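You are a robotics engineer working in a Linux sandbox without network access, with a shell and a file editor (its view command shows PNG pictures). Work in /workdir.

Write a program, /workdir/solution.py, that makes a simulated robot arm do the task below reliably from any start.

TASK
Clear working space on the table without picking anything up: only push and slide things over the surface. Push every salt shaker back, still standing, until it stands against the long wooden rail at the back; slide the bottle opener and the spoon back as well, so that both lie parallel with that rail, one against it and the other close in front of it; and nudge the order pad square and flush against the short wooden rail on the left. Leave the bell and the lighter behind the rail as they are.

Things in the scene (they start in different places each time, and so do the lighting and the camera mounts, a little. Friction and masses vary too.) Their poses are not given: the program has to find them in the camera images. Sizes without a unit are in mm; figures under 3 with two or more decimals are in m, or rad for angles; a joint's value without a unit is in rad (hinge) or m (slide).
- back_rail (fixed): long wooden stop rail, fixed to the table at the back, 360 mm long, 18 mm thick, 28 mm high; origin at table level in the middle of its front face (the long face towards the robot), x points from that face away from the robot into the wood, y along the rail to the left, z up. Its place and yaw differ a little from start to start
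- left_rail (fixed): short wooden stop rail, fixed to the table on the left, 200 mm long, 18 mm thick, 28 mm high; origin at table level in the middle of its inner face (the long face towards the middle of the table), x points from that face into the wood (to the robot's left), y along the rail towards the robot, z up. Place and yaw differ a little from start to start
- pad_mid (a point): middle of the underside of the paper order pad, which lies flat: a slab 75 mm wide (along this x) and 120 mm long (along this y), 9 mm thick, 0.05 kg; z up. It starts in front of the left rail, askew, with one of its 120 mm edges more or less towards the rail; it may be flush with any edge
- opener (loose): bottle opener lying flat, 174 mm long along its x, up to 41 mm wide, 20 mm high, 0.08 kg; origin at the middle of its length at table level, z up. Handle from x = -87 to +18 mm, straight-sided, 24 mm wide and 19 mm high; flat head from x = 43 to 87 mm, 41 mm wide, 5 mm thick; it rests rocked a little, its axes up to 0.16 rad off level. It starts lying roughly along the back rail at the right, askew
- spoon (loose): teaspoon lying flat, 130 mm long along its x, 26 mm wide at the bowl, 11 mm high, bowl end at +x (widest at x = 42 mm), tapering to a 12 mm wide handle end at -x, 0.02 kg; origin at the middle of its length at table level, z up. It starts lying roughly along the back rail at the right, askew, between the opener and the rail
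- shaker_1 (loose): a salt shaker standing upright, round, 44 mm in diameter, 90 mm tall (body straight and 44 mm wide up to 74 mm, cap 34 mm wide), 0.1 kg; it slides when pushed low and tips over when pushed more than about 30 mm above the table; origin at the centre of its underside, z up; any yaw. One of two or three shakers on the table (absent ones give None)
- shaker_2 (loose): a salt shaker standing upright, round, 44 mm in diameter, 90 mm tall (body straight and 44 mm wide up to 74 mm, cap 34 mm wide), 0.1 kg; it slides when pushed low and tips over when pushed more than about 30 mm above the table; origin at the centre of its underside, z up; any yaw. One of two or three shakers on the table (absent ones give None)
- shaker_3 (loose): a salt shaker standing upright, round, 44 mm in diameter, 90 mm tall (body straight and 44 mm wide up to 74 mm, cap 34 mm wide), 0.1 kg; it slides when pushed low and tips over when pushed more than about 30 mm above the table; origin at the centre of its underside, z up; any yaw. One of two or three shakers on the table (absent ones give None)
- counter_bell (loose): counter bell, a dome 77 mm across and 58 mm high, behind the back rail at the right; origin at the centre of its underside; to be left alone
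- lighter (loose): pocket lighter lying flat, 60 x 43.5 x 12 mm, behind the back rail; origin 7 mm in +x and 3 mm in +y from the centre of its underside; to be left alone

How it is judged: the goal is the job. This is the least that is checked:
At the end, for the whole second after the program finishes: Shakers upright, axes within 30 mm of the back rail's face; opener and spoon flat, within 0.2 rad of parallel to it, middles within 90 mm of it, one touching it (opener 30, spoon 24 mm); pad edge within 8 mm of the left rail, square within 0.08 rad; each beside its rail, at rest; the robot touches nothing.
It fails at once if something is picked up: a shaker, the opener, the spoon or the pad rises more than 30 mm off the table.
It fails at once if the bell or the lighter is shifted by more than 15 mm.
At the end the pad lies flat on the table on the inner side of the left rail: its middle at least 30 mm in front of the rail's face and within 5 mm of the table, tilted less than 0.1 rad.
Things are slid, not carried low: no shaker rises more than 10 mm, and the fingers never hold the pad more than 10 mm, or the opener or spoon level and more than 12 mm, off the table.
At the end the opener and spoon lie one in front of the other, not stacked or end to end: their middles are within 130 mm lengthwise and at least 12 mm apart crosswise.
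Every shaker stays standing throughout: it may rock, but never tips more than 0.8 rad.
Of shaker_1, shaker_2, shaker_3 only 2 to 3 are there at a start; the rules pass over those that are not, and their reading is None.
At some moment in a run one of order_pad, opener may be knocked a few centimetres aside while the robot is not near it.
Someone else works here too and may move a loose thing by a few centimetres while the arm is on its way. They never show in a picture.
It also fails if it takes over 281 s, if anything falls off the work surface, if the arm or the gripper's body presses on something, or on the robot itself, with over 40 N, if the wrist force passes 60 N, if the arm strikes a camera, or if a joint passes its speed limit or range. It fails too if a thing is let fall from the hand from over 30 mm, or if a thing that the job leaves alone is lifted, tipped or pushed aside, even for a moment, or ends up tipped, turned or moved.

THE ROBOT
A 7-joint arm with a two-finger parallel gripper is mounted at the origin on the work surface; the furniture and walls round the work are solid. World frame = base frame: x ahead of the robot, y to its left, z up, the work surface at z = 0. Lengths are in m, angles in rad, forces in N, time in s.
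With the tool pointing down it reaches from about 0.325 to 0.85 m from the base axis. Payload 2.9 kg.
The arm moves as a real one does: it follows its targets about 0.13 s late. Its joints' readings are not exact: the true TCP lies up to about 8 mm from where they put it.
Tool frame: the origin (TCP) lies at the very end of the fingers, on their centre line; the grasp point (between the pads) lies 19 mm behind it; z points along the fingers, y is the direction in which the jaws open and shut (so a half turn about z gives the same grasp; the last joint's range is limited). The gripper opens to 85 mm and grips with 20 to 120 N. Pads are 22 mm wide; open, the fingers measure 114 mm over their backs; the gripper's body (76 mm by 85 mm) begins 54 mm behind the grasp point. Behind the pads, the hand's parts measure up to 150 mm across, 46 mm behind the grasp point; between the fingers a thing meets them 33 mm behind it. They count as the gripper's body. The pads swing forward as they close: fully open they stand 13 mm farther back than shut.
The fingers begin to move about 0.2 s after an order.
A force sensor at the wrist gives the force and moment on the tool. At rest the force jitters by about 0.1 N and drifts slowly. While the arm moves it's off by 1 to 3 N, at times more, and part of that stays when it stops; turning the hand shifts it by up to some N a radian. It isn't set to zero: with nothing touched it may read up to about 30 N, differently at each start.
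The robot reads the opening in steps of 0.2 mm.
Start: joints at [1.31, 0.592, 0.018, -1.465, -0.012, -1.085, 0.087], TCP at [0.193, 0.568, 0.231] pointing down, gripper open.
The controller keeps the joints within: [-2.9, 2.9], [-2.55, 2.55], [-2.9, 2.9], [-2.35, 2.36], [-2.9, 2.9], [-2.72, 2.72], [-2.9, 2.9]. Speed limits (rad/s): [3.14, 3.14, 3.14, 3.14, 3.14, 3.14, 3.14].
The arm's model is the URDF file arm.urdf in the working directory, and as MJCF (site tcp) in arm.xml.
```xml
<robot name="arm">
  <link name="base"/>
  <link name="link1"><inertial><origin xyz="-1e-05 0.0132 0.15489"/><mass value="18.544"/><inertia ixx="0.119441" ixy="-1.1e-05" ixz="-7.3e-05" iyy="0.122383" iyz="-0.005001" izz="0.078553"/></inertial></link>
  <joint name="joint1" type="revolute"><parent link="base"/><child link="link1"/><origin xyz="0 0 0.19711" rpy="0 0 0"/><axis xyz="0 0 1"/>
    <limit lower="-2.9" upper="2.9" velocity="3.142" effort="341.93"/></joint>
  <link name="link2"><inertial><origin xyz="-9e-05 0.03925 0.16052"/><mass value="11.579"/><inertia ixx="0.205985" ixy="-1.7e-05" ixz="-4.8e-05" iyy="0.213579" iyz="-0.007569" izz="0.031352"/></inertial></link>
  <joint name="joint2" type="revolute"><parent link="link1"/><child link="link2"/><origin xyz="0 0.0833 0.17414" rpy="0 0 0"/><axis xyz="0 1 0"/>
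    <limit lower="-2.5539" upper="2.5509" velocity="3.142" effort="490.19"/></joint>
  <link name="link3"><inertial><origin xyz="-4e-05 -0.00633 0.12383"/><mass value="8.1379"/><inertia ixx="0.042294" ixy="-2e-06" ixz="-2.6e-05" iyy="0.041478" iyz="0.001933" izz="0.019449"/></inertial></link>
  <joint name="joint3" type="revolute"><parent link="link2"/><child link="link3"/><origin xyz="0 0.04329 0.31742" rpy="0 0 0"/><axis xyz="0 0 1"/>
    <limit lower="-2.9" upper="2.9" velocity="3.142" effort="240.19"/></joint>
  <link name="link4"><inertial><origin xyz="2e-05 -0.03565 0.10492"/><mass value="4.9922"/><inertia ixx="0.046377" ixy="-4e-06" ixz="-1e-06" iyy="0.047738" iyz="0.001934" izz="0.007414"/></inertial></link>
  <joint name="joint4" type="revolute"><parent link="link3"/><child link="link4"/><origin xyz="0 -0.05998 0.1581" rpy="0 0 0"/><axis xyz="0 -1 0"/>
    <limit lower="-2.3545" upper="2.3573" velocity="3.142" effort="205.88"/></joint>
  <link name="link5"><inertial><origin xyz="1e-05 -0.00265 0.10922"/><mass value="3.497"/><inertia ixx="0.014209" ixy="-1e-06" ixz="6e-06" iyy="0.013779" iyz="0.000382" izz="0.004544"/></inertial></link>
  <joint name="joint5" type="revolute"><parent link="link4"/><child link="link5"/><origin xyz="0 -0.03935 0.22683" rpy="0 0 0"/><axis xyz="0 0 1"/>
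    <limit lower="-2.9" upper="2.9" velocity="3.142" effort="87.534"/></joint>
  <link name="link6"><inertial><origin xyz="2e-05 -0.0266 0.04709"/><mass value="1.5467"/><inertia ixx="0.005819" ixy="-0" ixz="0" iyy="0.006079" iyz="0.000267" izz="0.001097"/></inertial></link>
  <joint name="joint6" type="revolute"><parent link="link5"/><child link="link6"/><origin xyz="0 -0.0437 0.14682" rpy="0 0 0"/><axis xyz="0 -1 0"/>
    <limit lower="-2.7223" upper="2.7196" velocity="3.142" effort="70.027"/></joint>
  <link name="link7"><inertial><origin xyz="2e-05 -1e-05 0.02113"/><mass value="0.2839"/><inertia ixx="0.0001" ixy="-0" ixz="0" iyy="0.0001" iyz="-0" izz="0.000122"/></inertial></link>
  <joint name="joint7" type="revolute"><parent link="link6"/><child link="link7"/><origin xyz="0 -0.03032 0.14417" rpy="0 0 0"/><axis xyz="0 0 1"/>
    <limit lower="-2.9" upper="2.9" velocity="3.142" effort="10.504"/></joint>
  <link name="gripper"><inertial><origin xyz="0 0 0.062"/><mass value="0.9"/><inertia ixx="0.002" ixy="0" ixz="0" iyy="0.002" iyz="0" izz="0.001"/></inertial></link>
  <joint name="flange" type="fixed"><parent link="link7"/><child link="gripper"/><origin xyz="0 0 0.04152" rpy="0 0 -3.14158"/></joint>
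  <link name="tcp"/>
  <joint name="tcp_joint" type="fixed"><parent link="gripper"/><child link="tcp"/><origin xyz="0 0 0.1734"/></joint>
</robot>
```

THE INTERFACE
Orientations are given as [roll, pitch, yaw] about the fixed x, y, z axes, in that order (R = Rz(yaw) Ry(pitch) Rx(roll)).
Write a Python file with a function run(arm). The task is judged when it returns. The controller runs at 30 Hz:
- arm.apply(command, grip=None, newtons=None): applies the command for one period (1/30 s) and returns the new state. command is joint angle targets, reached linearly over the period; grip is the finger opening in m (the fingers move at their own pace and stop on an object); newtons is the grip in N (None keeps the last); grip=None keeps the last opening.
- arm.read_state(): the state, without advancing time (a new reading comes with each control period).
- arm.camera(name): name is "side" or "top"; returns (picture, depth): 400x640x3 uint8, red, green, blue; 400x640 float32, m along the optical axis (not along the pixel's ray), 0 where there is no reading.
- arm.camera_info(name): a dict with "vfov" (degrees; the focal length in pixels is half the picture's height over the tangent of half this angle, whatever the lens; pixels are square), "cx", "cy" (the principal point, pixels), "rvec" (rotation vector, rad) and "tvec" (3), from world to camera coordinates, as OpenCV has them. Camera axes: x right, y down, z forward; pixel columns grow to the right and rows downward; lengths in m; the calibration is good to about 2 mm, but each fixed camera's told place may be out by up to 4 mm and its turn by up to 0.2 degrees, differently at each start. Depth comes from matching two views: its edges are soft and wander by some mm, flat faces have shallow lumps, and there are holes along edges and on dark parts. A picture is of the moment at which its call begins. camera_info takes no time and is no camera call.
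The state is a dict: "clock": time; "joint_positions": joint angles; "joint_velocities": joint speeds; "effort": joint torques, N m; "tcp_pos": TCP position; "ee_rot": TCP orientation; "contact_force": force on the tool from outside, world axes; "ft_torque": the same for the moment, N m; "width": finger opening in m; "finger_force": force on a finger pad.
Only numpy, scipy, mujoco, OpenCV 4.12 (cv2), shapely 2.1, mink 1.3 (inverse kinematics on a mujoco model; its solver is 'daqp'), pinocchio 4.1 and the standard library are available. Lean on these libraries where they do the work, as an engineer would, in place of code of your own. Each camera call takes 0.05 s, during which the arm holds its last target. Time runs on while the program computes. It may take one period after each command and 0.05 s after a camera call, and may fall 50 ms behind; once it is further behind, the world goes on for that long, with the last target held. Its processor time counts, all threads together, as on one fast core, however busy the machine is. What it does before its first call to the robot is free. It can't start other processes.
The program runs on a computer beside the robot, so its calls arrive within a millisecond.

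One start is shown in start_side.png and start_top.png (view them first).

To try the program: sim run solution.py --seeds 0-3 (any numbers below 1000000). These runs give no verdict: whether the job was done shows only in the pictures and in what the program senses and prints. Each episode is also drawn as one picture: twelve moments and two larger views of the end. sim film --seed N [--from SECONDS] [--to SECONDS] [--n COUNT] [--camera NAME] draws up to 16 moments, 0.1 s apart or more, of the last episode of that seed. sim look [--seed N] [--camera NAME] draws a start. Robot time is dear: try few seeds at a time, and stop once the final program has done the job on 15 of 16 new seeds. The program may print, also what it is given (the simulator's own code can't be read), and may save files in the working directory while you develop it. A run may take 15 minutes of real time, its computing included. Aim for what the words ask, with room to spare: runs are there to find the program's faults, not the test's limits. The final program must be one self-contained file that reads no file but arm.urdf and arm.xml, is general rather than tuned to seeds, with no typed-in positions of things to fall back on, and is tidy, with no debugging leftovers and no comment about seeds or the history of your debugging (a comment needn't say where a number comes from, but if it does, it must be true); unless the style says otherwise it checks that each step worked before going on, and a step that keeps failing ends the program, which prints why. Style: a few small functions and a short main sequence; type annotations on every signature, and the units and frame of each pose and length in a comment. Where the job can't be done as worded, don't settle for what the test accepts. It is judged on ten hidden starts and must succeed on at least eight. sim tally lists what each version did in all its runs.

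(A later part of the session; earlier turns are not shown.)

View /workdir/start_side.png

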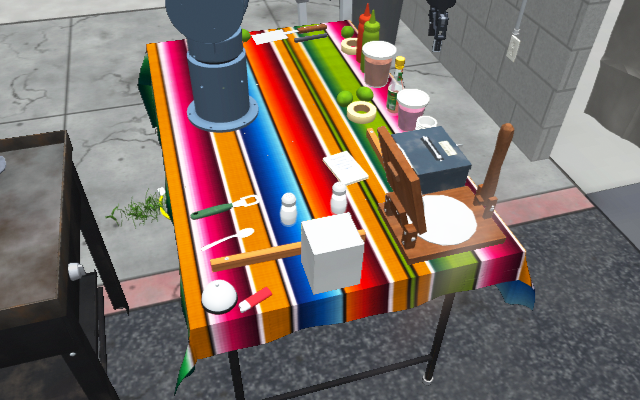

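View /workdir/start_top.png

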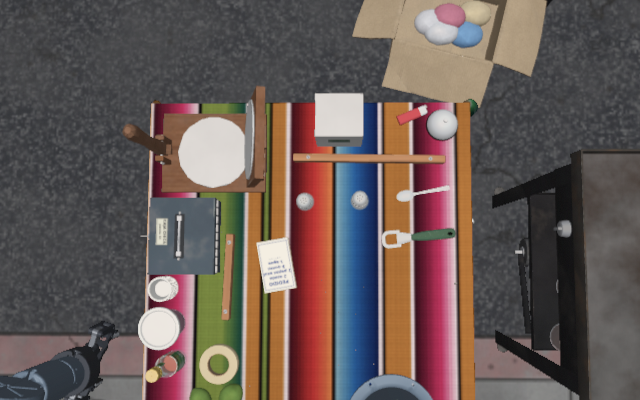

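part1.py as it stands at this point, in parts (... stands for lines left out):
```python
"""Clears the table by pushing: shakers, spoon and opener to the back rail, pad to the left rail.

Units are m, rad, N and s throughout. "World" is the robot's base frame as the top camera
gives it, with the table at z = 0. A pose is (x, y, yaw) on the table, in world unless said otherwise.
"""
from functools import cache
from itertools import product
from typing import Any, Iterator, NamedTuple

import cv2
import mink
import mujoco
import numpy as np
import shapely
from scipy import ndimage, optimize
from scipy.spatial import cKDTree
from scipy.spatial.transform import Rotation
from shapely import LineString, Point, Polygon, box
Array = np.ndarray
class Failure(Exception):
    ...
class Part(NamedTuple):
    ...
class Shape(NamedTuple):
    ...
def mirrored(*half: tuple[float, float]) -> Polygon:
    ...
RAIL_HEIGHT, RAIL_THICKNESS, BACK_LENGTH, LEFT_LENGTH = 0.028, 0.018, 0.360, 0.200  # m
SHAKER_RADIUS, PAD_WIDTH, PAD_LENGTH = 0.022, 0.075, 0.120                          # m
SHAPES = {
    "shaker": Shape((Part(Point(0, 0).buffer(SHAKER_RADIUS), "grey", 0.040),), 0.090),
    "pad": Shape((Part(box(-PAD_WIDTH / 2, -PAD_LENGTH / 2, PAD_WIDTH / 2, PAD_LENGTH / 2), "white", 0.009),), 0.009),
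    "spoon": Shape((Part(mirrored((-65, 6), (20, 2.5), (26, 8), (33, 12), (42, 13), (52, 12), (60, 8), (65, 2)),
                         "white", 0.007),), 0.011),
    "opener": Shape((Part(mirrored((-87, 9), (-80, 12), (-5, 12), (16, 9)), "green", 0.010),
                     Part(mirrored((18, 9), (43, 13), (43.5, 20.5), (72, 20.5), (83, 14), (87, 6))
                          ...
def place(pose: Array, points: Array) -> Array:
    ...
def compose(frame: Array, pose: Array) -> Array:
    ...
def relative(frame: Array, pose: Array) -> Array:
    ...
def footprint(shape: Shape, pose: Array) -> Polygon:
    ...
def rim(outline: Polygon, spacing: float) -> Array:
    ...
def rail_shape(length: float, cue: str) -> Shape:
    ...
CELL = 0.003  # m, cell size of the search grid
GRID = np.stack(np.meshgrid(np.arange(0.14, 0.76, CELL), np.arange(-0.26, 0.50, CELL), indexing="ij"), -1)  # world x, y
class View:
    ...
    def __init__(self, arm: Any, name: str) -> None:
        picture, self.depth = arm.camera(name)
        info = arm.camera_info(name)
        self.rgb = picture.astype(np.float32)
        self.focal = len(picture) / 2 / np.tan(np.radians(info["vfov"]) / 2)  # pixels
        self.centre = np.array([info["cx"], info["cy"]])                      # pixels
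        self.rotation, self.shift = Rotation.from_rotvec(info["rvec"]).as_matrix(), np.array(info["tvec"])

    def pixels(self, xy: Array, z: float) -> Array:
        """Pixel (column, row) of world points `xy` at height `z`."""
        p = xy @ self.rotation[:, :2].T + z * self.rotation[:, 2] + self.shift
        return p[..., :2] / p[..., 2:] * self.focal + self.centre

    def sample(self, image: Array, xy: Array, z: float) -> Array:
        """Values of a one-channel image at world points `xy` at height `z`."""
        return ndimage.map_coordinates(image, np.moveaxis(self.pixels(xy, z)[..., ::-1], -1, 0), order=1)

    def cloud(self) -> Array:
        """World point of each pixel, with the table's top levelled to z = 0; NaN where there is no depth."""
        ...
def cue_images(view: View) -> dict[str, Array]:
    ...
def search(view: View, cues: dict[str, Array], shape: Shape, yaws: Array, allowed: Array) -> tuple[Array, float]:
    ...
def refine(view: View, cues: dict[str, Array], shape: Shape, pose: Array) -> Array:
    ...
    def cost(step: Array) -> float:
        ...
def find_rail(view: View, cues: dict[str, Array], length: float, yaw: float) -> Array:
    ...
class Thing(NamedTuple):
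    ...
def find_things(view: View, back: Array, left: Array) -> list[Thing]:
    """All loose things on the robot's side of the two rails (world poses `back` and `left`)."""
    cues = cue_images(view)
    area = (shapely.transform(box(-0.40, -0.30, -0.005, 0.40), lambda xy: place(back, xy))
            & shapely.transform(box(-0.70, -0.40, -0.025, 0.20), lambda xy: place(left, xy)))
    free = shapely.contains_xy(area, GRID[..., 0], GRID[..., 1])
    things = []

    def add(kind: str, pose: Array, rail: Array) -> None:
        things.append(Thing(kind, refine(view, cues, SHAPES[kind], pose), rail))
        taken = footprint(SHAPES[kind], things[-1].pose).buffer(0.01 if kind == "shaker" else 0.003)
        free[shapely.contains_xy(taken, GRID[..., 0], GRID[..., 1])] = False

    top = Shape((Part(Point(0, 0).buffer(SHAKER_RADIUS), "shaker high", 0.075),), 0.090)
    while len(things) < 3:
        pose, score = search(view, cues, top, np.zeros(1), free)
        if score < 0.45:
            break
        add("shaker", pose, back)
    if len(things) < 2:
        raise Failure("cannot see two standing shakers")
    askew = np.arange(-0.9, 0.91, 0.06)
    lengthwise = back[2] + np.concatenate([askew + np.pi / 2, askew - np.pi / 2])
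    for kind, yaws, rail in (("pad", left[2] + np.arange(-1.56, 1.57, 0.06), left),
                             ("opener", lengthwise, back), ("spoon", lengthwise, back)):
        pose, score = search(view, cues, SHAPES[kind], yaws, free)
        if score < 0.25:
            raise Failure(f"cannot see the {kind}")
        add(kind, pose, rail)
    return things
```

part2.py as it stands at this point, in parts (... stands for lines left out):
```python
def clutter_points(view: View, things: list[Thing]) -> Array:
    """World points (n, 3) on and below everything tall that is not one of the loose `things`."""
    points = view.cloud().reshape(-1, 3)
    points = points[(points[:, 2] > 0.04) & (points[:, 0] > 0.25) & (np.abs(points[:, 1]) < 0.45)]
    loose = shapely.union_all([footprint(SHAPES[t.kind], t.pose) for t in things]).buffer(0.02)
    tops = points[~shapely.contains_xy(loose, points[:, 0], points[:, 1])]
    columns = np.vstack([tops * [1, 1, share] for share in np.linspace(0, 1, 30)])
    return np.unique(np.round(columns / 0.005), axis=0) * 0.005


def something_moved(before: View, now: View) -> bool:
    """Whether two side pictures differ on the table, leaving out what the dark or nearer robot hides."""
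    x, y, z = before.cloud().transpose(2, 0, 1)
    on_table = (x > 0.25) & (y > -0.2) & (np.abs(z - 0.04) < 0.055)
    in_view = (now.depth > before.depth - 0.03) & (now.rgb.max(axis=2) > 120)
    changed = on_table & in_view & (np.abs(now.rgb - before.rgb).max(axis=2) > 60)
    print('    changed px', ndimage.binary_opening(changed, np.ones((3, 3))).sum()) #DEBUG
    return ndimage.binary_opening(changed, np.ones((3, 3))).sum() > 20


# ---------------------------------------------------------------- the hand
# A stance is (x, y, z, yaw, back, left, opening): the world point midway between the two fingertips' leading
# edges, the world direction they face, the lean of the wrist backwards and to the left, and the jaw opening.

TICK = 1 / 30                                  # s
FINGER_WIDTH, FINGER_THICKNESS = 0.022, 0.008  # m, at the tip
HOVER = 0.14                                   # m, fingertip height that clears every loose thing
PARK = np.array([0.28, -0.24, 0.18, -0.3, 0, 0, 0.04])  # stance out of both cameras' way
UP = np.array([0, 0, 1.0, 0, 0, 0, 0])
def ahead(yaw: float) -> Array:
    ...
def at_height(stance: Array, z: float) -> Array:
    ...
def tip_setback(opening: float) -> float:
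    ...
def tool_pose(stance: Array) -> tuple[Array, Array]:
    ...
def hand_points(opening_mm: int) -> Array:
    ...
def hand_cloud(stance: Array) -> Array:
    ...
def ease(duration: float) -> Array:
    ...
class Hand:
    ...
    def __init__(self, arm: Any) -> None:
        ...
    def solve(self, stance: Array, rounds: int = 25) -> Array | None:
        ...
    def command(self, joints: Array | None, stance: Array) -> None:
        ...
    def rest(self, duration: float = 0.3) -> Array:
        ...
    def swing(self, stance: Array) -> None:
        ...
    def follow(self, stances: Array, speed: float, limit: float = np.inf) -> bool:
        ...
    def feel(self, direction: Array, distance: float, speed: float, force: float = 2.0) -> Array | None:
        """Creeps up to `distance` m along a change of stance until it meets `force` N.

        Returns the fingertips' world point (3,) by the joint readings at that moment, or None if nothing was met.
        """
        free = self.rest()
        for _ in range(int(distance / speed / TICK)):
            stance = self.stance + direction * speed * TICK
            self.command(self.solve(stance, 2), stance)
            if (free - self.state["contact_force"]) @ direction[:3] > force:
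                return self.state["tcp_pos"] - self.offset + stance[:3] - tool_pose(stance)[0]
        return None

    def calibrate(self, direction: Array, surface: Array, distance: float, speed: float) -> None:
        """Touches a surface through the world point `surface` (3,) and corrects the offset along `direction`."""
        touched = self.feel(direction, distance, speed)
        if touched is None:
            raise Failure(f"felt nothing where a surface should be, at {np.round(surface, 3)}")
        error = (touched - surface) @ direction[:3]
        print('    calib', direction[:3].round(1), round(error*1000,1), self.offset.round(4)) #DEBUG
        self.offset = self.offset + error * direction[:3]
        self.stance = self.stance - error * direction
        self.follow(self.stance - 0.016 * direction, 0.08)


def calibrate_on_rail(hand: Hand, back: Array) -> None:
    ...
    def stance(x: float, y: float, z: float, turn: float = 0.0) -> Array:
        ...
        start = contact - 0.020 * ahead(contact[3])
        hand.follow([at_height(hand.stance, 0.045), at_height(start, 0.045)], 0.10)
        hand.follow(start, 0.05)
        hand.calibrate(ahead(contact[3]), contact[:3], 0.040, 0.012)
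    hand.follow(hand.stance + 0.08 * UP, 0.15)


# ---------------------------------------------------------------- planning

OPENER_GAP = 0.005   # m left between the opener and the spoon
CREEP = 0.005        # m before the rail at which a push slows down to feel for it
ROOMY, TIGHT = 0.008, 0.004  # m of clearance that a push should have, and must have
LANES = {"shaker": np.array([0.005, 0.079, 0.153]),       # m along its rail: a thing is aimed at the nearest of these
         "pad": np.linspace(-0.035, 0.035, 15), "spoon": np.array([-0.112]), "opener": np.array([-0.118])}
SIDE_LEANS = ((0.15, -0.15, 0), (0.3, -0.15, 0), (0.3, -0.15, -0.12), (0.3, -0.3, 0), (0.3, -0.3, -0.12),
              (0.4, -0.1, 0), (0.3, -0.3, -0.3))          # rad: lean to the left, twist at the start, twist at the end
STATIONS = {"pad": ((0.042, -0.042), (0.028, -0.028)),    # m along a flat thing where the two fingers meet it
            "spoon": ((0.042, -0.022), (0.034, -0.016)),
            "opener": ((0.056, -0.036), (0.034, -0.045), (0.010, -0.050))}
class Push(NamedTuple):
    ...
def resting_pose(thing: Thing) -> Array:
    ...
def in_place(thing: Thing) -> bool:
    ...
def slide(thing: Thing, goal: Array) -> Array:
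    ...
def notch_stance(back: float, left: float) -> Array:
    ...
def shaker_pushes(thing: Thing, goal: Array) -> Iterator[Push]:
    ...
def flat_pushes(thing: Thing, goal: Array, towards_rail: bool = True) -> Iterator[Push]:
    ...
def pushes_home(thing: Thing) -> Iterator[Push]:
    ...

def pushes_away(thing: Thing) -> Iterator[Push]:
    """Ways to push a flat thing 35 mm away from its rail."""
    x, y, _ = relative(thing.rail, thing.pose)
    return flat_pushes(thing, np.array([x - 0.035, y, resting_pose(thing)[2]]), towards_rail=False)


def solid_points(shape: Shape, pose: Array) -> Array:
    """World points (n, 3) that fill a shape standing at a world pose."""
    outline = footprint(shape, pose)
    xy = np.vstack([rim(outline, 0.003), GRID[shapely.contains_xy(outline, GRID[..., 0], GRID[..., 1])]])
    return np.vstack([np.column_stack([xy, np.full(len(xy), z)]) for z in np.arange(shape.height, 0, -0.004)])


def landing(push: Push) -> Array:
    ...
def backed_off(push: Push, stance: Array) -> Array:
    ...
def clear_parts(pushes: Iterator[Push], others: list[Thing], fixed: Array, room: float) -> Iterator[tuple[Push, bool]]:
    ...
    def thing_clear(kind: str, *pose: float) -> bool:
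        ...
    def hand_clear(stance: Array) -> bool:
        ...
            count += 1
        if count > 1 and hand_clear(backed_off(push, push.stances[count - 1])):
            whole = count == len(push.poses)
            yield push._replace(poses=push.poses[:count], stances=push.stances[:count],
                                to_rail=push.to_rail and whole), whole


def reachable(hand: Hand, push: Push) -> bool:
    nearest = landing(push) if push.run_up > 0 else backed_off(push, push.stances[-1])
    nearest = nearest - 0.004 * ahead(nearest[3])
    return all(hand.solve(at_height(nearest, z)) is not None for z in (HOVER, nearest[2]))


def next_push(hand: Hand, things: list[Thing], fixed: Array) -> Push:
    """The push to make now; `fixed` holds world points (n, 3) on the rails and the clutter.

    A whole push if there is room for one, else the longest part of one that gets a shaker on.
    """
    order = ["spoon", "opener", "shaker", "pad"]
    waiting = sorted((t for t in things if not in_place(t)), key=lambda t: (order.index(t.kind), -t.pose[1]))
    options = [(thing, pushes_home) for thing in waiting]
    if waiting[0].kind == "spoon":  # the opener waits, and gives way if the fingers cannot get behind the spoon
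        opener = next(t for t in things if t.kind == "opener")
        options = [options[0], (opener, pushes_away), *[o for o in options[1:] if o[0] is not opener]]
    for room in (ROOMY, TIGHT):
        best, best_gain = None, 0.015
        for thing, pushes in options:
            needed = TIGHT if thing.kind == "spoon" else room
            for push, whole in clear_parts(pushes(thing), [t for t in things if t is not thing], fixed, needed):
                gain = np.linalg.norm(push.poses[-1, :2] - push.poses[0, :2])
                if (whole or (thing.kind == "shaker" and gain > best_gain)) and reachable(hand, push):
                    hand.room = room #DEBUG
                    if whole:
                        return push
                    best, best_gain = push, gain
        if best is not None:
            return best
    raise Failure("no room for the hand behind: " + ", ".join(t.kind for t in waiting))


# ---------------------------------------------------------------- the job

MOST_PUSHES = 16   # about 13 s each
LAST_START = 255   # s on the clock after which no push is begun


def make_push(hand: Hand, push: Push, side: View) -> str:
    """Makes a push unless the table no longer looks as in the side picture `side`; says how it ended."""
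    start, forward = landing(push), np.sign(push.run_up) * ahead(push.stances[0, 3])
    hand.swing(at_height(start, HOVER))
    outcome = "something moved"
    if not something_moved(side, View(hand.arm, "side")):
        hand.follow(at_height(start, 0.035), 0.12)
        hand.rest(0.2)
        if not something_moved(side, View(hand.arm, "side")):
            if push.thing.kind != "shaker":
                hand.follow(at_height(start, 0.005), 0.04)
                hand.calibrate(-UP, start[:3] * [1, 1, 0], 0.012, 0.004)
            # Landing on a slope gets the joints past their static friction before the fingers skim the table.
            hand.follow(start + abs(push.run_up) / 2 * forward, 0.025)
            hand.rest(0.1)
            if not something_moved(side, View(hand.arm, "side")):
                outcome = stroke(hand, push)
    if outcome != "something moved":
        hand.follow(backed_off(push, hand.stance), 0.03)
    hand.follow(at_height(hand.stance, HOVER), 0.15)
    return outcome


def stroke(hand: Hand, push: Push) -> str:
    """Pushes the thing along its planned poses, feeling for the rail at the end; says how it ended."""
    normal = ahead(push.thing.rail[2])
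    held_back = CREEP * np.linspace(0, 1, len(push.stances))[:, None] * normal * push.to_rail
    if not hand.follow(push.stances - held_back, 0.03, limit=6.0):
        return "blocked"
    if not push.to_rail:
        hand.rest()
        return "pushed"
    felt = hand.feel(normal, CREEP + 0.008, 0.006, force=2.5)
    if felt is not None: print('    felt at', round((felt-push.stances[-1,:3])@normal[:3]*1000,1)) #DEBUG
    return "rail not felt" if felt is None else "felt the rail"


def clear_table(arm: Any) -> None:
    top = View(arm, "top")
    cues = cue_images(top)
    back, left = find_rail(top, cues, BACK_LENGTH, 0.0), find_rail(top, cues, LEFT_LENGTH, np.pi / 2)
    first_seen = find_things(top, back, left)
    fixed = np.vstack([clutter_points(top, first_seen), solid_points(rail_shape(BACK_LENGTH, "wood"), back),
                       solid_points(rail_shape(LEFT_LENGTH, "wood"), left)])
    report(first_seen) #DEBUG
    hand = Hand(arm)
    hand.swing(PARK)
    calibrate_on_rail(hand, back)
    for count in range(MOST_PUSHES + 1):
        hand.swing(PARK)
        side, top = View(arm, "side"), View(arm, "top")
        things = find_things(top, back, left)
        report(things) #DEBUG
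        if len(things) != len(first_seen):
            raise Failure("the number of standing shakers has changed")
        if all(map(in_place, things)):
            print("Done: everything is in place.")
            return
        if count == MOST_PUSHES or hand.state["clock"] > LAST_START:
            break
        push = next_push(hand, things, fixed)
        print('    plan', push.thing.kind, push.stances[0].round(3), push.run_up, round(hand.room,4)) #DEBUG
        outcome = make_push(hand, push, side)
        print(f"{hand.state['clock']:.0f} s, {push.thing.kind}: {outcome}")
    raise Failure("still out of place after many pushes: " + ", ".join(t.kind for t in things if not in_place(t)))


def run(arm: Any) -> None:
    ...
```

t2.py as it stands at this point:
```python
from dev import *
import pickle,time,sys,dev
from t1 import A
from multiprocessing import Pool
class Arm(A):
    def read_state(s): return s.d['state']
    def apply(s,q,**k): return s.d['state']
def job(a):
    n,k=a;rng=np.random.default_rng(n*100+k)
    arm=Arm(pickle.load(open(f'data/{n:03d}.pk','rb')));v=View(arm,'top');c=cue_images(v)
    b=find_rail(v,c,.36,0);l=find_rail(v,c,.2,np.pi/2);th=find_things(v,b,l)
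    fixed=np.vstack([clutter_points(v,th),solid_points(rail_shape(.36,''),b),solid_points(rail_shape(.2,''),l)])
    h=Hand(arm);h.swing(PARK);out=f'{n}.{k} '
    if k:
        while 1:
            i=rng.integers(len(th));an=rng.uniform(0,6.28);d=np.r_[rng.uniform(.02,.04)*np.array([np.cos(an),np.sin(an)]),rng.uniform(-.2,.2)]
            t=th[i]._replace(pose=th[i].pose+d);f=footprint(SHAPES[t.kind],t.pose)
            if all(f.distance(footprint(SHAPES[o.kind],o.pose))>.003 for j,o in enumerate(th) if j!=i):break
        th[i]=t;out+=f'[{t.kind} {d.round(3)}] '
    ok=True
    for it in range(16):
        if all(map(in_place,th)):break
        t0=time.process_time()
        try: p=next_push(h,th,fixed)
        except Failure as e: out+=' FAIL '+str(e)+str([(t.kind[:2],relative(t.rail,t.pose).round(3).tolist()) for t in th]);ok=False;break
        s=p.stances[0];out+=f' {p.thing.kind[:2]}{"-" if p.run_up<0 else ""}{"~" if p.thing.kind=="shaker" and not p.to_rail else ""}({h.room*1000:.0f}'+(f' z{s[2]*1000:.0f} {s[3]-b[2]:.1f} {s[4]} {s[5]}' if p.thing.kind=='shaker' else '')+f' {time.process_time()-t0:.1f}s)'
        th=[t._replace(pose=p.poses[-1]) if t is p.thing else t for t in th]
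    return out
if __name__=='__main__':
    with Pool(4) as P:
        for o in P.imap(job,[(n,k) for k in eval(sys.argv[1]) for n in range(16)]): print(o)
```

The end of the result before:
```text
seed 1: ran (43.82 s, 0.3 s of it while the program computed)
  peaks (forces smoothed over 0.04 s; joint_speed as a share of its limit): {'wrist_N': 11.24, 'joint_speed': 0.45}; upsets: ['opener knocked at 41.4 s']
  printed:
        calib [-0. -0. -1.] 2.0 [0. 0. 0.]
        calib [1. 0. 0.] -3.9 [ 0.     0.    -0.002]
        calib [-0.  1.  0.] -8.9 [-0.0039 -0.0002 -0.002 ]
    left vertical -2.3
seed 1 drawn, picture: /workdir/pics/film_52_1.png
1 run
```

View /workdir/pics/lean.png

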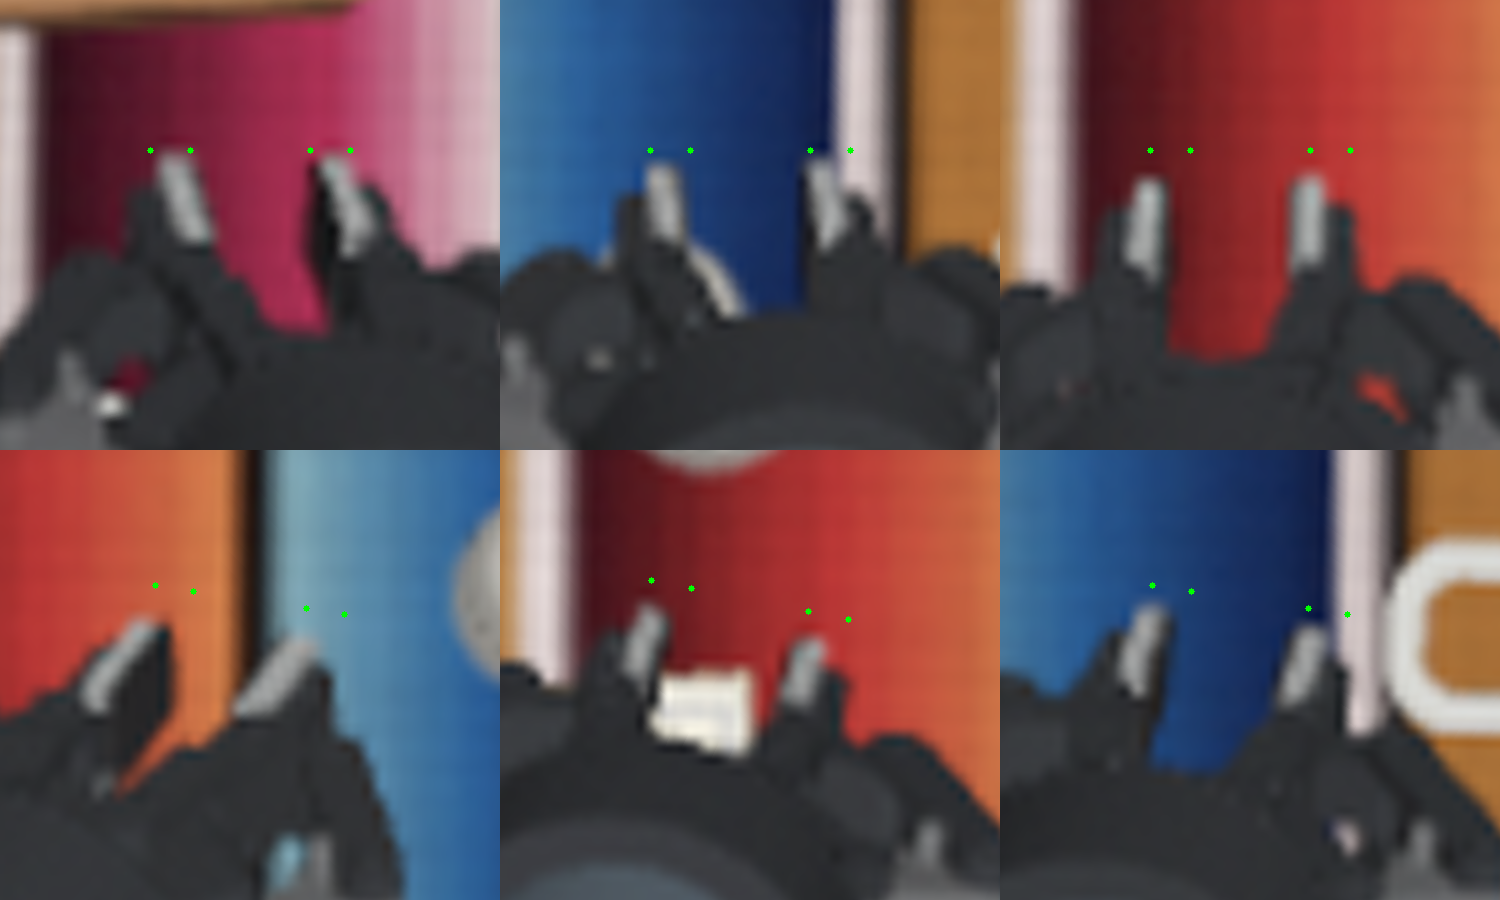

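```bash
cd /workdir; python - <<'E'
s=open('part1.py').read()
s=s.replace('''    def pixels(self, xy: Array, z: float) -> Array:''','''    def pixels(self, xy: Array, z: float | Array) -> Array:''').replace("z * self.rotation[:, 2]","np.multiply.outer(z, self.rotation[:, 2])").replace("xy: Array, z: float) -> Array:","xy: Array, z: float | Array) -> Array:")
s=s.replace('''box(-0.40, -0.30, -0.005, 0.40)''','''box(-0.42, -0.30, -0.005, 0.40)''')
open('part1.py','w').write(s)
s=open('part2.py').read()
s=s.replace("(points[:, 2] > 0.04) & (points[:, 0] > 0.25) & (np.abs(points[:, 1]) < 0.45)","(np.abs(points[:, 2] - 0.19) < 0.15) & (points[:, 0] > 0.16) & (np.abs(points[:, 1]) < 0.45)")
a=s.index('def something_moved');b=s.index('# ---------------------------------------------------------------- the hand')
s=s[:a]+s[b:]
s=s.replace('''        error = (touched - surface) @ direction[:3]
        print('    calib', direction[:3].round(1), round(error*1000,1), self.offset.round(4)) #DEBUG
        self.offset = self.offset + error * direction[:3]
        self.stance = self.stance - error * direction
''','''        print('    calib', direction[:3].round(1), round((touched - surface) @ direction[:3]*1000,1)) #DEBUG
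        self.correct((touched - surface) @ direction[:3] * direction[:3])
''')
s=s.replace('''                return self.state["tcp_pos"] - self.offset + stance[:3] - tool_pose(stance)[0]
        return None
''','''                return self.tips()
        return None

    def tips(self) -> Array:
        """World point (3,) of the fingertips by the joint readings."""
        return self.state["tcp_pos"] - self.offset + self.stance[:3] - tool_pose(self.stance)[0]

    def correct(self, error: Array) -> None:
        """Takes note, without moving, that the joint readings put the fingertips `error` (3,; m, world) too far."""
        self.offset = self.offset + error
        self.stance = self.stance - np.pad(error, (0, 4))
''')
a=s.index('# ---------------------------------------------------------------- planning')
s=s[:a]+'''def sighting_error(hand: Hand, empty: View, now: View) -> Array:
    """By how much (3,; m, world) the joint readings miss the leaning fingers' light pads in the top picture `now`.

    `empty` is a top picture without the arm. Zero if the pads cannot be made out.
    """
    cue = cue_images(now)["grey"] * np.clip(np.abs(now.rgb - empty.rgb).max(axis=2) / 25, 0, 1)
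    rotation, middle = tool_pose(hand.stance)[1], hand.stance[6] / 2 + FINGER_THICKNESS / 2
    shifts = np.array(list(product(np.arange(-0.012, 0.0121, 0.0005), repeat=2)))

    def brightness(across: tuple[float, ...], behind: tuple[float, ...]) -> Array:
        """Mean cue, for each shift, at points so many m across each pad's front edge and behind its tip."""
        points = hand.tips() + [rotation @ [0, side * middle + u, -v] for side, u, v in product((1, -1), across, behind)]
        return now.sample(cue, points[:, :2] + shifts[:, None], points[:, 2]).mean(axis=1)

    on, along = (-0.0015, 0.0, 0.0015), (0.004, 0.010, 0.016, 0.022)
    contrast = brightness(on, along) - (brightness((-0.006, 0.006), along) + brightness(on, (-0.003, -0.007))) / 2
    print('    sight', (shifts[contrast.argmax()]*1e3).round(1), contrast.max().round(2)) #DEBUG
    return -np.append(shifts[contrast.argmax()], 0) if contrast.max() > 0.45 else np.zeros(3)


def something_moved(hand: Hand, before: View) -> bool:
    """Whether the side camera sees the table changed since `before`, leaving out what the robot hides."""
    now, points = View(hand.arm, "side"), hand_cloud(hand.stance)
    hidden = np.zeros(now.depth.shape, np.uint8)
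    for pixel in now.pixels(points[:, :2], points[:, 2]).round().astype(int).tolist():
        cv2.circle(hidden, pixel, 4, 1, -1)
    x, y, z = before.cloud().transpose(2, 0, 1)
    on_table = (x > 0.22) & (y > -0.2) & (np.abs(z - 0.04) < 0.055)
    in_view = (hidden == 0) & (now.depth > before.depth - 0.03) & (now.rgb.max(axis=2) > 120)
    changed = on_table & in_view & (np.abs(now.rgb - before.rgb).max(axis=2) > 60)
    px=ndimage.binary_opening(changed, np.ones((3, 3))).sum() #DEBUG
    if px: print('    changed px', px) #DEBUG
    return ndimage.binary_opening(changed, np.ones((3, 3))).sum() > 20


# ---------------------------------------------------------------- planning

class Rule(NamedTuple):
    """How a kind of thing is pushed and when it counts as in place; lengths in m, in its rail's frame."""
    lanes: Array                               # places along the rail; it is aimed at the nearest
    span: tuple[float, float]                  # where along the rail its middle may end up
    gap: float                                 # how far short of its resting place it may lie
    skew: float                                # rad by which it may lie out of square
    stations: tuple[tuple[float, float], ...]  # pairs of places along a flat thing for the two fingers
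    run_ups: tuple[float, ...]                 # how far behind it the fingers may come down


RULES = {  # in the order of work; the utensils take the right part of the back rail and the shakers the rest
    "spoon": Rule(np.array([-0.112]), (-0.155, -0.060), 0.003, 0.10, ((0.042, -0.022), (0.034, -0.016)), (0.014, 0.009)),
    "shaker": Rule(np.array([0.005, 0.078, 0.151]), (-0.170, 0.170), 0.003, np.inf, (), (0.012,)),
    "pad": Rule(np.linspace(-0.035, 0.035, 15), (-0.060, 0.060), 0.003, 0.035,
                ((0.042, -0.042), (0.028, -0.028), (0.017, -0.017)), (0.022, 0.015)),
    "opener": Rule(np.array([-0.118]), (-0.155, -0.060), 0.007, 0.10,
                   ((0.056, -0.036), (0.034, -0.045), (0.010, -0.050)), (0.014, 0.009)),
}
SIDE_LEANS = ((0.15, -0.15, 0), (0.3, -0.15, 0), (0.3, -0.15, -0.12), (0.3, -0.3, 0), (0.3, -0.3, -0.12),
              (0.4, -0.1, 0), (0.3, -0.3, -0.3))  # rad: lean to the left, twist at the start, twist at the end
OPENER_GAP = 0.005           # m left between the opener and the spoon
OVERLAP = 0.012              # m beyond its resting place at which a thing must be lying on another
ROOMY, TIGHT = 0.008, 0.004  # m of clearance that the hand should have, and must have


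class Push(NamedTuple):
    thing: Thing
    poses: Array    # (n, 3) world poses of the thing along the push
    stances: Array  # (n, 7) stances that go with them
    run_up: float   # m behind the thing at which the fingers come down; negative if they push with their rear edges
    to_rail: bool   # whether the push ends by feeling the rail


def resting_pose(thing: Thing) -> Array:
    """Where a thing belongs, in its rail's frame, if it keeps its place along the rail."""
    _, y, yaw = relative(thing.rail, thing.pose)
    square = {"shaker": yaw, "pad": np.round(yaw / (np.pi / 2)) * np.pi / 2}.get(thing.kind, np.sign(yaw) * np.pi / 2)
    depth = footprint(SHAPES[thing.kind], np.array([0, 0, square])).bounds[2]
    if thing.kind == "opener":
        depth += 2 * footprint(SHAPES["spoon"], np.zeros(3)).bounds[3] + OPENER_GAP
    return np.array([-depth, y, square])


def seated(thing: Thing) -> bool:
    """Whether a thing lies square and as near its rail as it should."""
    gap, _, skew = resting_pose(thing) - relative(thing.rail, thing.pose)
    return -OVERLAP < gap < RULES[thing.kind].gap and abs(skew) < RULES[thing.kind].skew


def in_place(thing: Thing) -> bool:
    low, high = RULES[thing.kind].span
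    return seated(thing) and low < resting_pose(thing)[1] < high


def nearest_lane(thing: Thing) -> float:
    """The place along its rail (m) that a thing is aimed at."""
    lanes = RULES[thing.kind].lanes
    return lanes[np.abs(lanes - resting_pose(thing)[1]).argmin()]


def slide(thing: Thing, goal: Array) -> Array:
    """World poses (n, 3) that take a thing to `goal` (in its rail's frame), turning early on the way."""
    start, shares = relative(thing.rail, thing.pose), np.linspace(0, 1, 16)
    blend = np.column_stack([shares, shares, np.minimum(shares / 0.6, 1)])
    return np.array([compose(thing.rail, pose) for pose in start + blend * (goal - start)])


@cache
def notch_stance(back: float, left: float) -> Array:
    """Stance with a shaker at the origin in the notch between the fingertips, which face along x, 5 mm off the table."""
    opening = 0.028
    stance = np.array([-np.sqrt(SHAKER_RADIUS ** 2 - (opening / 2 * np.cos(left)) ** 2), 0, 0, 0, back, left, opening])
    return stance + (0.005 - hand_cloud(stance)[:, 2].min()) * UP


def shaker_pushes(thing: Thing, goal: Array) -> Iterator[Push]:
    """Ways to push a shaker to `goal` (in its rail's frame) with the fingertips alone.

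    The wrist leans back to keep the gripper's body off the cap, the more as the arm gains reach,
    and leans or twists sideways to get the finger links past a neighbour.
    """
    poses = slide(thing, goal)
    dx, dy, _ = goal - relative(thing.rail, thing.pose)
    heading = np.arctan2(dy, dx)
    sideways = [(0, 0, 0), *[side * np.array(lean) for lean in SIDE_LEANS for side in (1, -1)]]
    for (left, *twists), first_back in product(sideways, (0.54, 0.45, 0.38)):
        twists = np.linspace(*np.clip(twists, heading - 0.3, heading + 0.3), len(poses))  # more would let it roll out
        backs = np.linspace(first_back, min(0.56, first_back + 1.8 * dx), len(poses)).round(3)
        stances = []
        for pose, back, twist in zip(poses, backs, twists):
            notch = notch_stance(back, left)
            x, y, yaw = compose(np.array([*pose[:2], thing.rail[2] + twist]), notch[[0, 1, 3]])
            stances.append([x, y, notch[2], yaw, *notch[4:]])
        yield Push(thing, poses, np.array(stances), RULES["shaker"].run_ups[0], True)


def flat_pushes(thing: Thing, goal: Array, heading: float = 0.0) -> Iterator[Push]:
    """Ways to push a flat thing to `goal`, two fingers facing along `heading` at the end (both in its rail's frame)."""
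    rule, poses = RULES[thing.kind], slide(thing, goal)
    turn = goal[2] - heading  # the thing's yaw as the fingers see it
    outline = footprint(SHAPES[thing.kind], np.array([0, 0, turn]))
    pairs = np.array(rule.stations)
    if thing.kind != "pad":
        pairs = pairs * np.sin(turn) if abs(np.sin(turn)) > 0.5 else np.array([[0.007, -0.007]])
    for pair, back, run_up in product(pairs, (0.0, -0.08, -0.16), rule.run_ups):  # leaning ahead reaches nearer the base
        tips = np.array([[(outline & box(-1, y - FINGER_THICKNESS / 2, 1, y + FINGER_THICKNESS / 2)).bounds[0], y]
                         for y in sorted(pair)])
        if np.isnan(tips).any():
            continue
        span = tips[1] - tips[0]
        hold = compose(np.array([0, 0, -turn]), np.array([*tips.mean(axis=0), -np.arctan2(*span)]))
        stances = np.array([[x, y, 0.0025 if heading == 0 else 0.004, yaw, back, 0, np.hypot(*span) - FINGER_THICKNESS]
                            for x, y, yaw in (compose(pose, hold) for pose in poses)])
        stances[:, 3] -= 2 * np.pi * np.round(stances[0, 3] / (2 * np.pi))
        if abs(stances[0, 3]) > 2.4:  # the fingers' rear edges spare the last joint a half turn
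            stances[:, 3:5] = np.column_stack([stances[:, 3] - np.pi * np.sign(stances[0, 3]), np.zeros(len(poses))])
            stances += FINGER_WIDTH * np.array([ahead(yaw) for yaw in stances[:, 3]])
            run_up = -run_up
        yield Push(thing, poses, stances, run_up, heading == 0 and thing.kind != "opener")


def pushes_home(thing: Thing) -> Iterator[Push]:
    """Ways to push a thing towards where it belongs, the most direct first."""
    x, y, yaw = resting_pose(thing)
    travel = x - relative(thing.rail, thing.pose)[0]
    if seated(thing):
        yield from pushes_along(thing)
    elif travel > -OVERLAP:
        slant = 0.35 * max(travel, 0)  # m that a push may stray sideways
        aim, (low, high) = np.clip(nearest_lane(thing), y - slant, y + slant), RULES[thing.kind].span
        for lane in aim + np.array([0, 0.01, -0.01, 0.02, -0.02, 0.035, -0.035]):
            if lane == aim or (abs(lane - y) < slant and low + 0.012 < lane < high - 0.012):
                yield from (shaker_pushes if thing.kind == "shaker" else flat_pushes)(thing, np.array([x, lane, yaw]))


def pushes_along(thing: Thing) -> Iterator[Push]:
    """Ways to push a flat thing lengthwise into its lane, if it is well out of it."""
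    pose = relative(thing.rail, thing.pose)
    way = nearest_lane(thing) - pose[1]
    heading = np.sign(way) * np.pi / 2 + pose[2] - resting_pose(thing)[2]
    if thing.kind != "shaker" and abs(way) > 0.015:
        yield from flat_pushes(thing, pose + abs(way) * np.array([np.cos(heading), np.sin(heading), 0]), heading)


def pushes_away(thing: Thing) -> Iterator[Push]:
    """Ways to push a flat thing 40 mm away from its rail."""
    x, y, _ = relative(thing.rail, thing.pose)
    return flat_pushes(thing, np.array([x - 0.04, y, resting_pose(thing)[2]]), np.pi)


'''+s[s.index('def solid_points'):]
a=s.index('def reachable');b=s.index('def clear_table')
s=s[:a]+'''def reachable(hand: Hand, push: Push) -> bool:
    """Whether the arm reaches all of a push with 8 mm to spare towards its base."""
    ends = [landing(push), backed_off(push, push.stances[-1])]
    stances = [*[at_height(stance, HOVER) for stance in ends], *ends, push.stances[len(push.stances) // 2]]
    return all(hand.solve(s - 0.008 * ahead(np.arctan2(s[1], s[0]))) is not None for s in stances)


def choose(hand: Hand, options: list[tuple[Thing, Callable]], things: list[Thing], fixed: Array) -> Push | None:
    """The first of the options' pushes that there is room for, else the longest part of one that gets a shaker on."""
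    for room in (ROOMY, TIGHT):
        best, best_gain = None, 0.015
        for thing, pushes in options:
            needed = TIGHT if thing.kind == "spoon" else room  # the fingers end close to the rail behind the spoon
            for push, whole in clear_parts(pushes(thing), [t for t in things if t is not thing], fixed, needed):
                gain = np.linalg.norm(push.poses[-1, :2] - push.poses[0, :2])
                if (whole or (thing.kind == "shaker" and gain > best_gain)) and reachable(hand, push):
                    hand.room = room #DEBUG
                    if whole:
                        return push
                    best, best_gain = push, gain
        if best is not None:
            return best
    return None


def next_push(hand: Hand, things: list[Thing], fixed: Array) -> Push:
    """The push to make now; `fixed` holds world points (n, 3) on the rails and the clutter."""
    waiting = sorted((t for t in things if not in_place(t)), key=lambda t: (list(RULES).index(t.kind), -t.pose[1]))
    opener = next(t for t in things if t.kind == "opener")
    options = [(thing, pushes_home) for thing in waiting]
    if waiting[0].kind == "spoon":  # the opener waits, and gives way if the fingers cannot get behind the spoon
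        options = [options[0], (opener, pushes_away), *[option for option in options[1:] if option[0] is not opener]]
    make_room = [*[(thing, pushes_along) for thing in things], (opener, pushes_away)]
    push = choose(hand, options, things, fixed) or choose(hand, make_room, things, fixed)
    if push is None:
        raise Failure("no room for the hand at: " + ", ".join(t.kind for t in waiting))
    return push


# ---------------------------------------------------------------- the job

CREEP = 0.007      # m before the rail at which a push slows down to feel for it
MOST_PUSHES = 16
LAST_START = 250   # s on the clock after which no push is begun


def come_down(hand: Hand, push: Push, side: View, top: View) -> bool:
    """Lowers the fingers behind the thing; False if the table no longer looks as in the pictures `side` and `top`."""
    start = landing(push)
    hand.swing(at_height(start, HOVER))
    if push.thing.kind == "shaker":
        hand.correct(sighting_error(hand, top, View(hand.arm, "top")))
        hand.follow(at_height(start, HOVER), 0.05)
    if something_moved(hand, side):
        return False
    hand.follow(at_height(start, 0.04), 0.12)
    hand.rest(0.2)
    if something_moved(hand, side):
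        return False
    if start[2] < 0.003:
        hand.follow(at_height(start, 0.005), 0.04)
        hand.calibrate(-UP, at_height(start, 0)[:3], 0.012, 0.004)
    # Landing on a slope gets the joints past their static friction before the fingers skim the table.
    hand.follow(start + push.run_up / 2 * ahead(start[3]), 0.025)
    hand.rest(0.1)
    return not something_moved(hand, side)


def stroke(hand: Hand, push: Push) -> str:
    """Pushes the thing along its planned poses, feeling for the rail at the end; says how it ended."""
    normal = ahead(push.thing.rail[2])
    held_back = CREEP * np.linspace(0, 1, len(push.stances))[:, None] * normal * push.to_rail
    if not hand.follow(push.stances - held_back, 0.03, limit=6.0):
        return "blocked"
    if not push.to_rail:
        hand.rest()
        return "pushed"
    felt = hand.feel(normal, CREEP + 0.009, 0.007, force=2.5)
    if felt is not None: print('    felt at', round((felt-push.stances[-1,:3])@normal[:3]*1000,1)) #DEBUG
    return "rail not felt" if felt is None else "felt the rail"


def make_push(hand: Hand, push: Push, side: View, top: View) -> str:
    """Makes a push planned from the pictures `side` and `top`, and lifts the hand again; says how it ended."""
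    offset, outcome = hand.offset, "something moved first"
    if come_down(hand, push, side, top):
        outcome = stroke(hand, push)
        hand.follow(backed_off(push, hand.stance), 0.03)
    hand.follow(at_height(hand.stance, HOVER), 0.15)
    hand.correct((offset - hand.offset) * [1, 1, 0])  # a sighting holds only for the pose it was made in
    return outcome


'''+s[b:]
s=s.replace("make_push(hand, push, side)","make_push(hand, push, side, top)")
s=s.replace("push.run_up, round(hand.room,4))","push.run_up, hand.room, 'goal', (relative(push.thing.rail,push.poses[-1])*[1e3,1e3,1]-resting_pose(push.thing)*[1e3,0,1]).round(1))")
open('part2.py','w').write(s)
s=open('part1.py').read().replace("Any, Iterator","Any, Callable, Iterator");open('part1.py','w').write(s)
s=open('t2.py').read()
a=s.index('    if k:');b=s.index('        if all(map(in_place')
s=s[:a]+'''    when=rng.integers(0,7) if k else -1
    for it in range(16):
        if it==when:
          for _ in range(100):
            i=rng.integers(len(th));an=rng.uniform(0,6.28)
            if k%2 and th[i].kind not in('pad','opener'):continue
            d=np.r_[(rng.uniform(.04,.07) if k%2 else rng.uniform(.02,.045))*np.array([np.cos(an),np.sin(an)]),rng.uniform(-.2,.2)]
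            t=th[i]._replace(pose=th[i].pose+d);f=footprint(SHAPES[t.kind],t.pose)
            if relative(t.rail,t.pose)[0]<0 and all(f.distance(o)>.002 for o in [footprint(SHAPES[o.kind],o.pose) for j,o in enumerate(th) if j!=i]+[footprint(rail_shape(.36,''),b),footprint(rail_shape(.2,''),l)]):
                out+=f'[{t.kind} {"placed" if in_place(th[i]) else ""} {d.round(3)}] ';th[i]=t;break
'''+s[b:]
s=s.replace("    return out","    return out+(' FAIL loop' if it==15 else '')")
open('t2.py','w').write(s)
E
cat part1.py part2.py dbg.py > dev.py; export OMP_NUM_THREADS=1; python t2.py [0];  python t2.py "range(1,9)" > o; grep -c . o; grep FAIL o | sed 's/([48] [^)]*)//g'; grep -c 'op-' o
```

```text
0.0  sp(8 0.1s) pa(8 3.3s) op(8 3.2s) sh~(8 z22 -0.3 0.54 0.3 3.2s) sh~(8 z22 -0.1 0.54 0.3 3.2s) sh~(8 z22 -0.1 0.54 0.3 3.5s) sh~(8 z19 0.1 0.54 -0.15 0.8s) sh(8 z16 0.0 0.54 0.0 0.1s) sh(8 z16 0.0 0.54 0.0 0.1s) sh(8 z22 0.0 0.45 0.4 0.1s)
1.0  sp(8 0.1s) sh(8 z16 0.0 0.54 0.0 0.1s) sh(8 z13 0.0 0.38 0.0 0.1s) pa(8 0.1s) op(8 0.1s)
2.0  sp(8 0.1s) pa(8 3.3s) op(8 3.1s) sh~(8 z22 -0.1 0.54 0.3 3.0s) sh~(8 z19 -0.1 0.54 0.15 2.3s) sh(8 z19 -0.1 0.54 0.15 0.3s) sh(8 z19 -0.0 0.54 -0.15 0.1s) sh(8 z16 0.0 0.54 0.0 0.0s)
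3.0  sp(8 0.1s) sh(8 z19 -0.1 0.38 0.3 0.2s) sh(8 z18 -0.1 0.45 0.15 0.1s) pa(8 0.1s) op(8 0.1s)
4.0  sp(8 0.1s) sh(8 z16 0.0 0.54 0.0 0.7s) sh(8 z13 0.0 0.38 0.0 0.1s) pa(8 0.1s) op(8 0.1s)
5.0  sp(8 0.1s) sh(8 z19 -0.1 0.38 0.3 0.2s) sh(8 z19 -0.1 0.54 0.15 0.1s) pa(8 0.1s) op(8 0.1s)
6.0  sp(8 0.0s) pa(8 2.2s) op(8 3.1s) sh~(8 z21 -0.1 0.38 0.4 3.2s) sh(8 z16 0.0 0.54 0.0 0.2s) sh(8 z16 0.0 0.54 0.0 0.1s)
7.0  sp(8 0.1s) pa(8 4.5s) op(8 4.6s) sh~(8 z19 -0.1 0.38 0.3 4.4s) sh~(8 z24 -0.1 0.54 0.4 3.9s) sh(8 z16 0.0 0.54 0.0 0.1s) sh~(8 z18 -0.1 0.45 0.15 3.6s) sh(8 z19 0.0 0.54 0.15 0.1s) sh(8 z16 -0.0 0.54 0.0 0.1s)
8.0  sp(8 0.1s) sh(8 z20 -0.1 0.45 0.3 0.5s) sh(8 z22 -0.1 0.54 0.3 0.2s) sh(8 z13 0.0 0.38 0.0 0.1s) pa(8 0.1s) op(8 0.1s)
9.0  sp(8 0.0s) pa(8 2.0s) op(8 2.1s) sh~(8 z22 -0.3 0.54 0.3 2.0s) sh~(8 z24 -0.1 0.54 0.4 2.3s) sh(8 z19 0.0 0.54 0.15 0.1s) sh(8 z24 -0.1 0.54 0.4 0.1s) sh(8 z18 -0.1 0.45 0.15 0.1s)
10.0  sp(8 0.1s) sh(8 z16 0.0 0.54 0.0 0.7s) sh(8 z19 -0.1 0.54 0.15 0.1s) pa(8 0.1s) op(8 0.1s)
11.0  sp(8 0.1s) sh(8 z16 0.0 0.54 0.0 0.1s) sh(8 z15 0.0 0.45 0.0 0.1s) pa(8 0.1s) op(8 0.0s)
12.0  sp(8 0.1s) pa(8 4.0s) op(8 3.7s) sh~(8 z22 -0.1 0.54 0.3 3.0s) sh~(8 z22 -0.1 0.54 0.3 3.0s) sh(8 z19 0.0 0.54 0.15 0.1s) sh(8 z22 -0.1 0.54 0.3 0.1s) sh(8 z13 0.0 0.38 0.0 0.1s)
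13.0  sp(8 0.1s) pa(8 3.4s) op(8 3.4s) sh~(8 z22 -0.1 0.54 0.3 3.7s) sh~(8 z22 -0.1 0.54 0.3 2.4s) sh~(8 z19 -0.1 0.54 0.15 2.4s) sh(8 z16 0.0 0.54 0.0 0.6s) sh~(8 z22 0.0 0.54 0.3 0.7s) sh(8 z16 -0.0 0.54 0.0 0.2s) sh(8 z16 0.0 0.54 0.0 0.1s)
14.0  sp(8 0.1s) pa(8 3.0s) op(8 2.1s) sh~(8 z22 -0.1 0.54 0.3 2.0s) sh~(8 z24 -0.1 0.54 0.4 1.9s) sh(8 z19 0.0 0.54 0.15 0.1s) sh(8 z24 -0.1 0.54 0.4 0.1s) sh(8 z19 -0.1 0.54 0.15 0.1s)
15.0  sp(8 0.1s) pa(8 4.4s) op(8 3.8s) sh~(8 z19 -0.1 0.54 0.15 2.5s) sh~(8 z22 -0.1 0.54 0.3 2.3s) sh~(8 z22 -0.1 0.54 0.3 2.1s) sh(8 z16 0.0 0.54 0.0 0.1s) sh(8 z19 0.1 0.54 -0.15 0.1s) sh(4 z19 0.0 0.54 0.15 0.1s)
128
14.2  sp[shaker  [-0.036  0.017 -0.101]]  pa op sh~ sh~ sh FAIL no room for the hand at: shaker, shaker[('sh', [-0.022, 0.144, -0.028]), ('sh', [-0.095, 0.082, 0.007]), ('sh', [-0.119, 0.042, -0.121]), ('pa', [-0.038, 0.005, 0.0]), ('op', [-0.051, -0.118, 1.571]), ('sp', [-0.013, -0.112, 1.571])]
5.5  sp sh sh pa op[opener placed [-0.018  0.063  0.004]]  FAIL no room for the hand at: opener[('sh', [-0.022, 0.005, 0.068]), ('sh', [-0.022, 0.078, 0.065]), ('pa', [-0.037, 0.005, 0.0]), ('op', [-0.072, -0.056, 1.575]), ('sp', [-0.013, -0.112, 1.571])]
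13.5  sp pa op sh~[opener placed [-0.008  0.046  0.154]]  op sh~ sh~ sh~ sh~ sh FAIL no room for the hand at: shaker[('sh', [-0.086, 0.022, 0.075]), ('sh', [-0.023, 0.088, 0.041]), ('sh', [-0.022, 0.141, 0.029]), ('pa', [-0.037, -0.035, 0.0]), ('op', [-0.052, -0.076, 1.571]), ('sp', [-0.013, -0.116, 1.571])]
12.6  sp[shaker  [ 0.004 -0.029 -0.031]]  sh pa op FAIL no room for the hand at: shaker, shaker[('sh', [-0.085, 0.009, 0.026]), ('sh', [-0.121, 0.043, 0.057]), ('sh', [-0.022, 0.151, 0.034]), ('pa', [-0.038, -0.03, 0.0]), ('op', [-0.051, -0.118, 1.571]), ('sp', [-0.013, -0.112, 1.571])]
10.7 [opener  [0.019 0.054 0.158]]  sh pa FAIL no room for the hand at: spoon, shaker, opener[('sh', [-0.128, 0.017, 0.038]), ('sh', [-0.022, 0.141, 0.043]), ('pa', [-0.038, 0.005, 0.0]), ('op', [-0.15, -0.07, 2.015]), ('sp', [-0.078, -0.112, 1.848])]
12.8  sp pa op sh~[shaker  [-0.001 -0.044  0.183]]  sh~ sh~ FAIL no room for the hand at: shaker, shaker, shaker[('sh', [-0.068, 0.005, 0.026]), ('sh', [-0.071, 0.057, 0.088]), ('sh', [-0.033, 0.088, 0.217]), ('pa', [-0.038, -0.03, 0.0]), ('op', [-0.051, -0.118, 1.571]), ('sp', [-0.013, -0.112, 1.571])]
3
```

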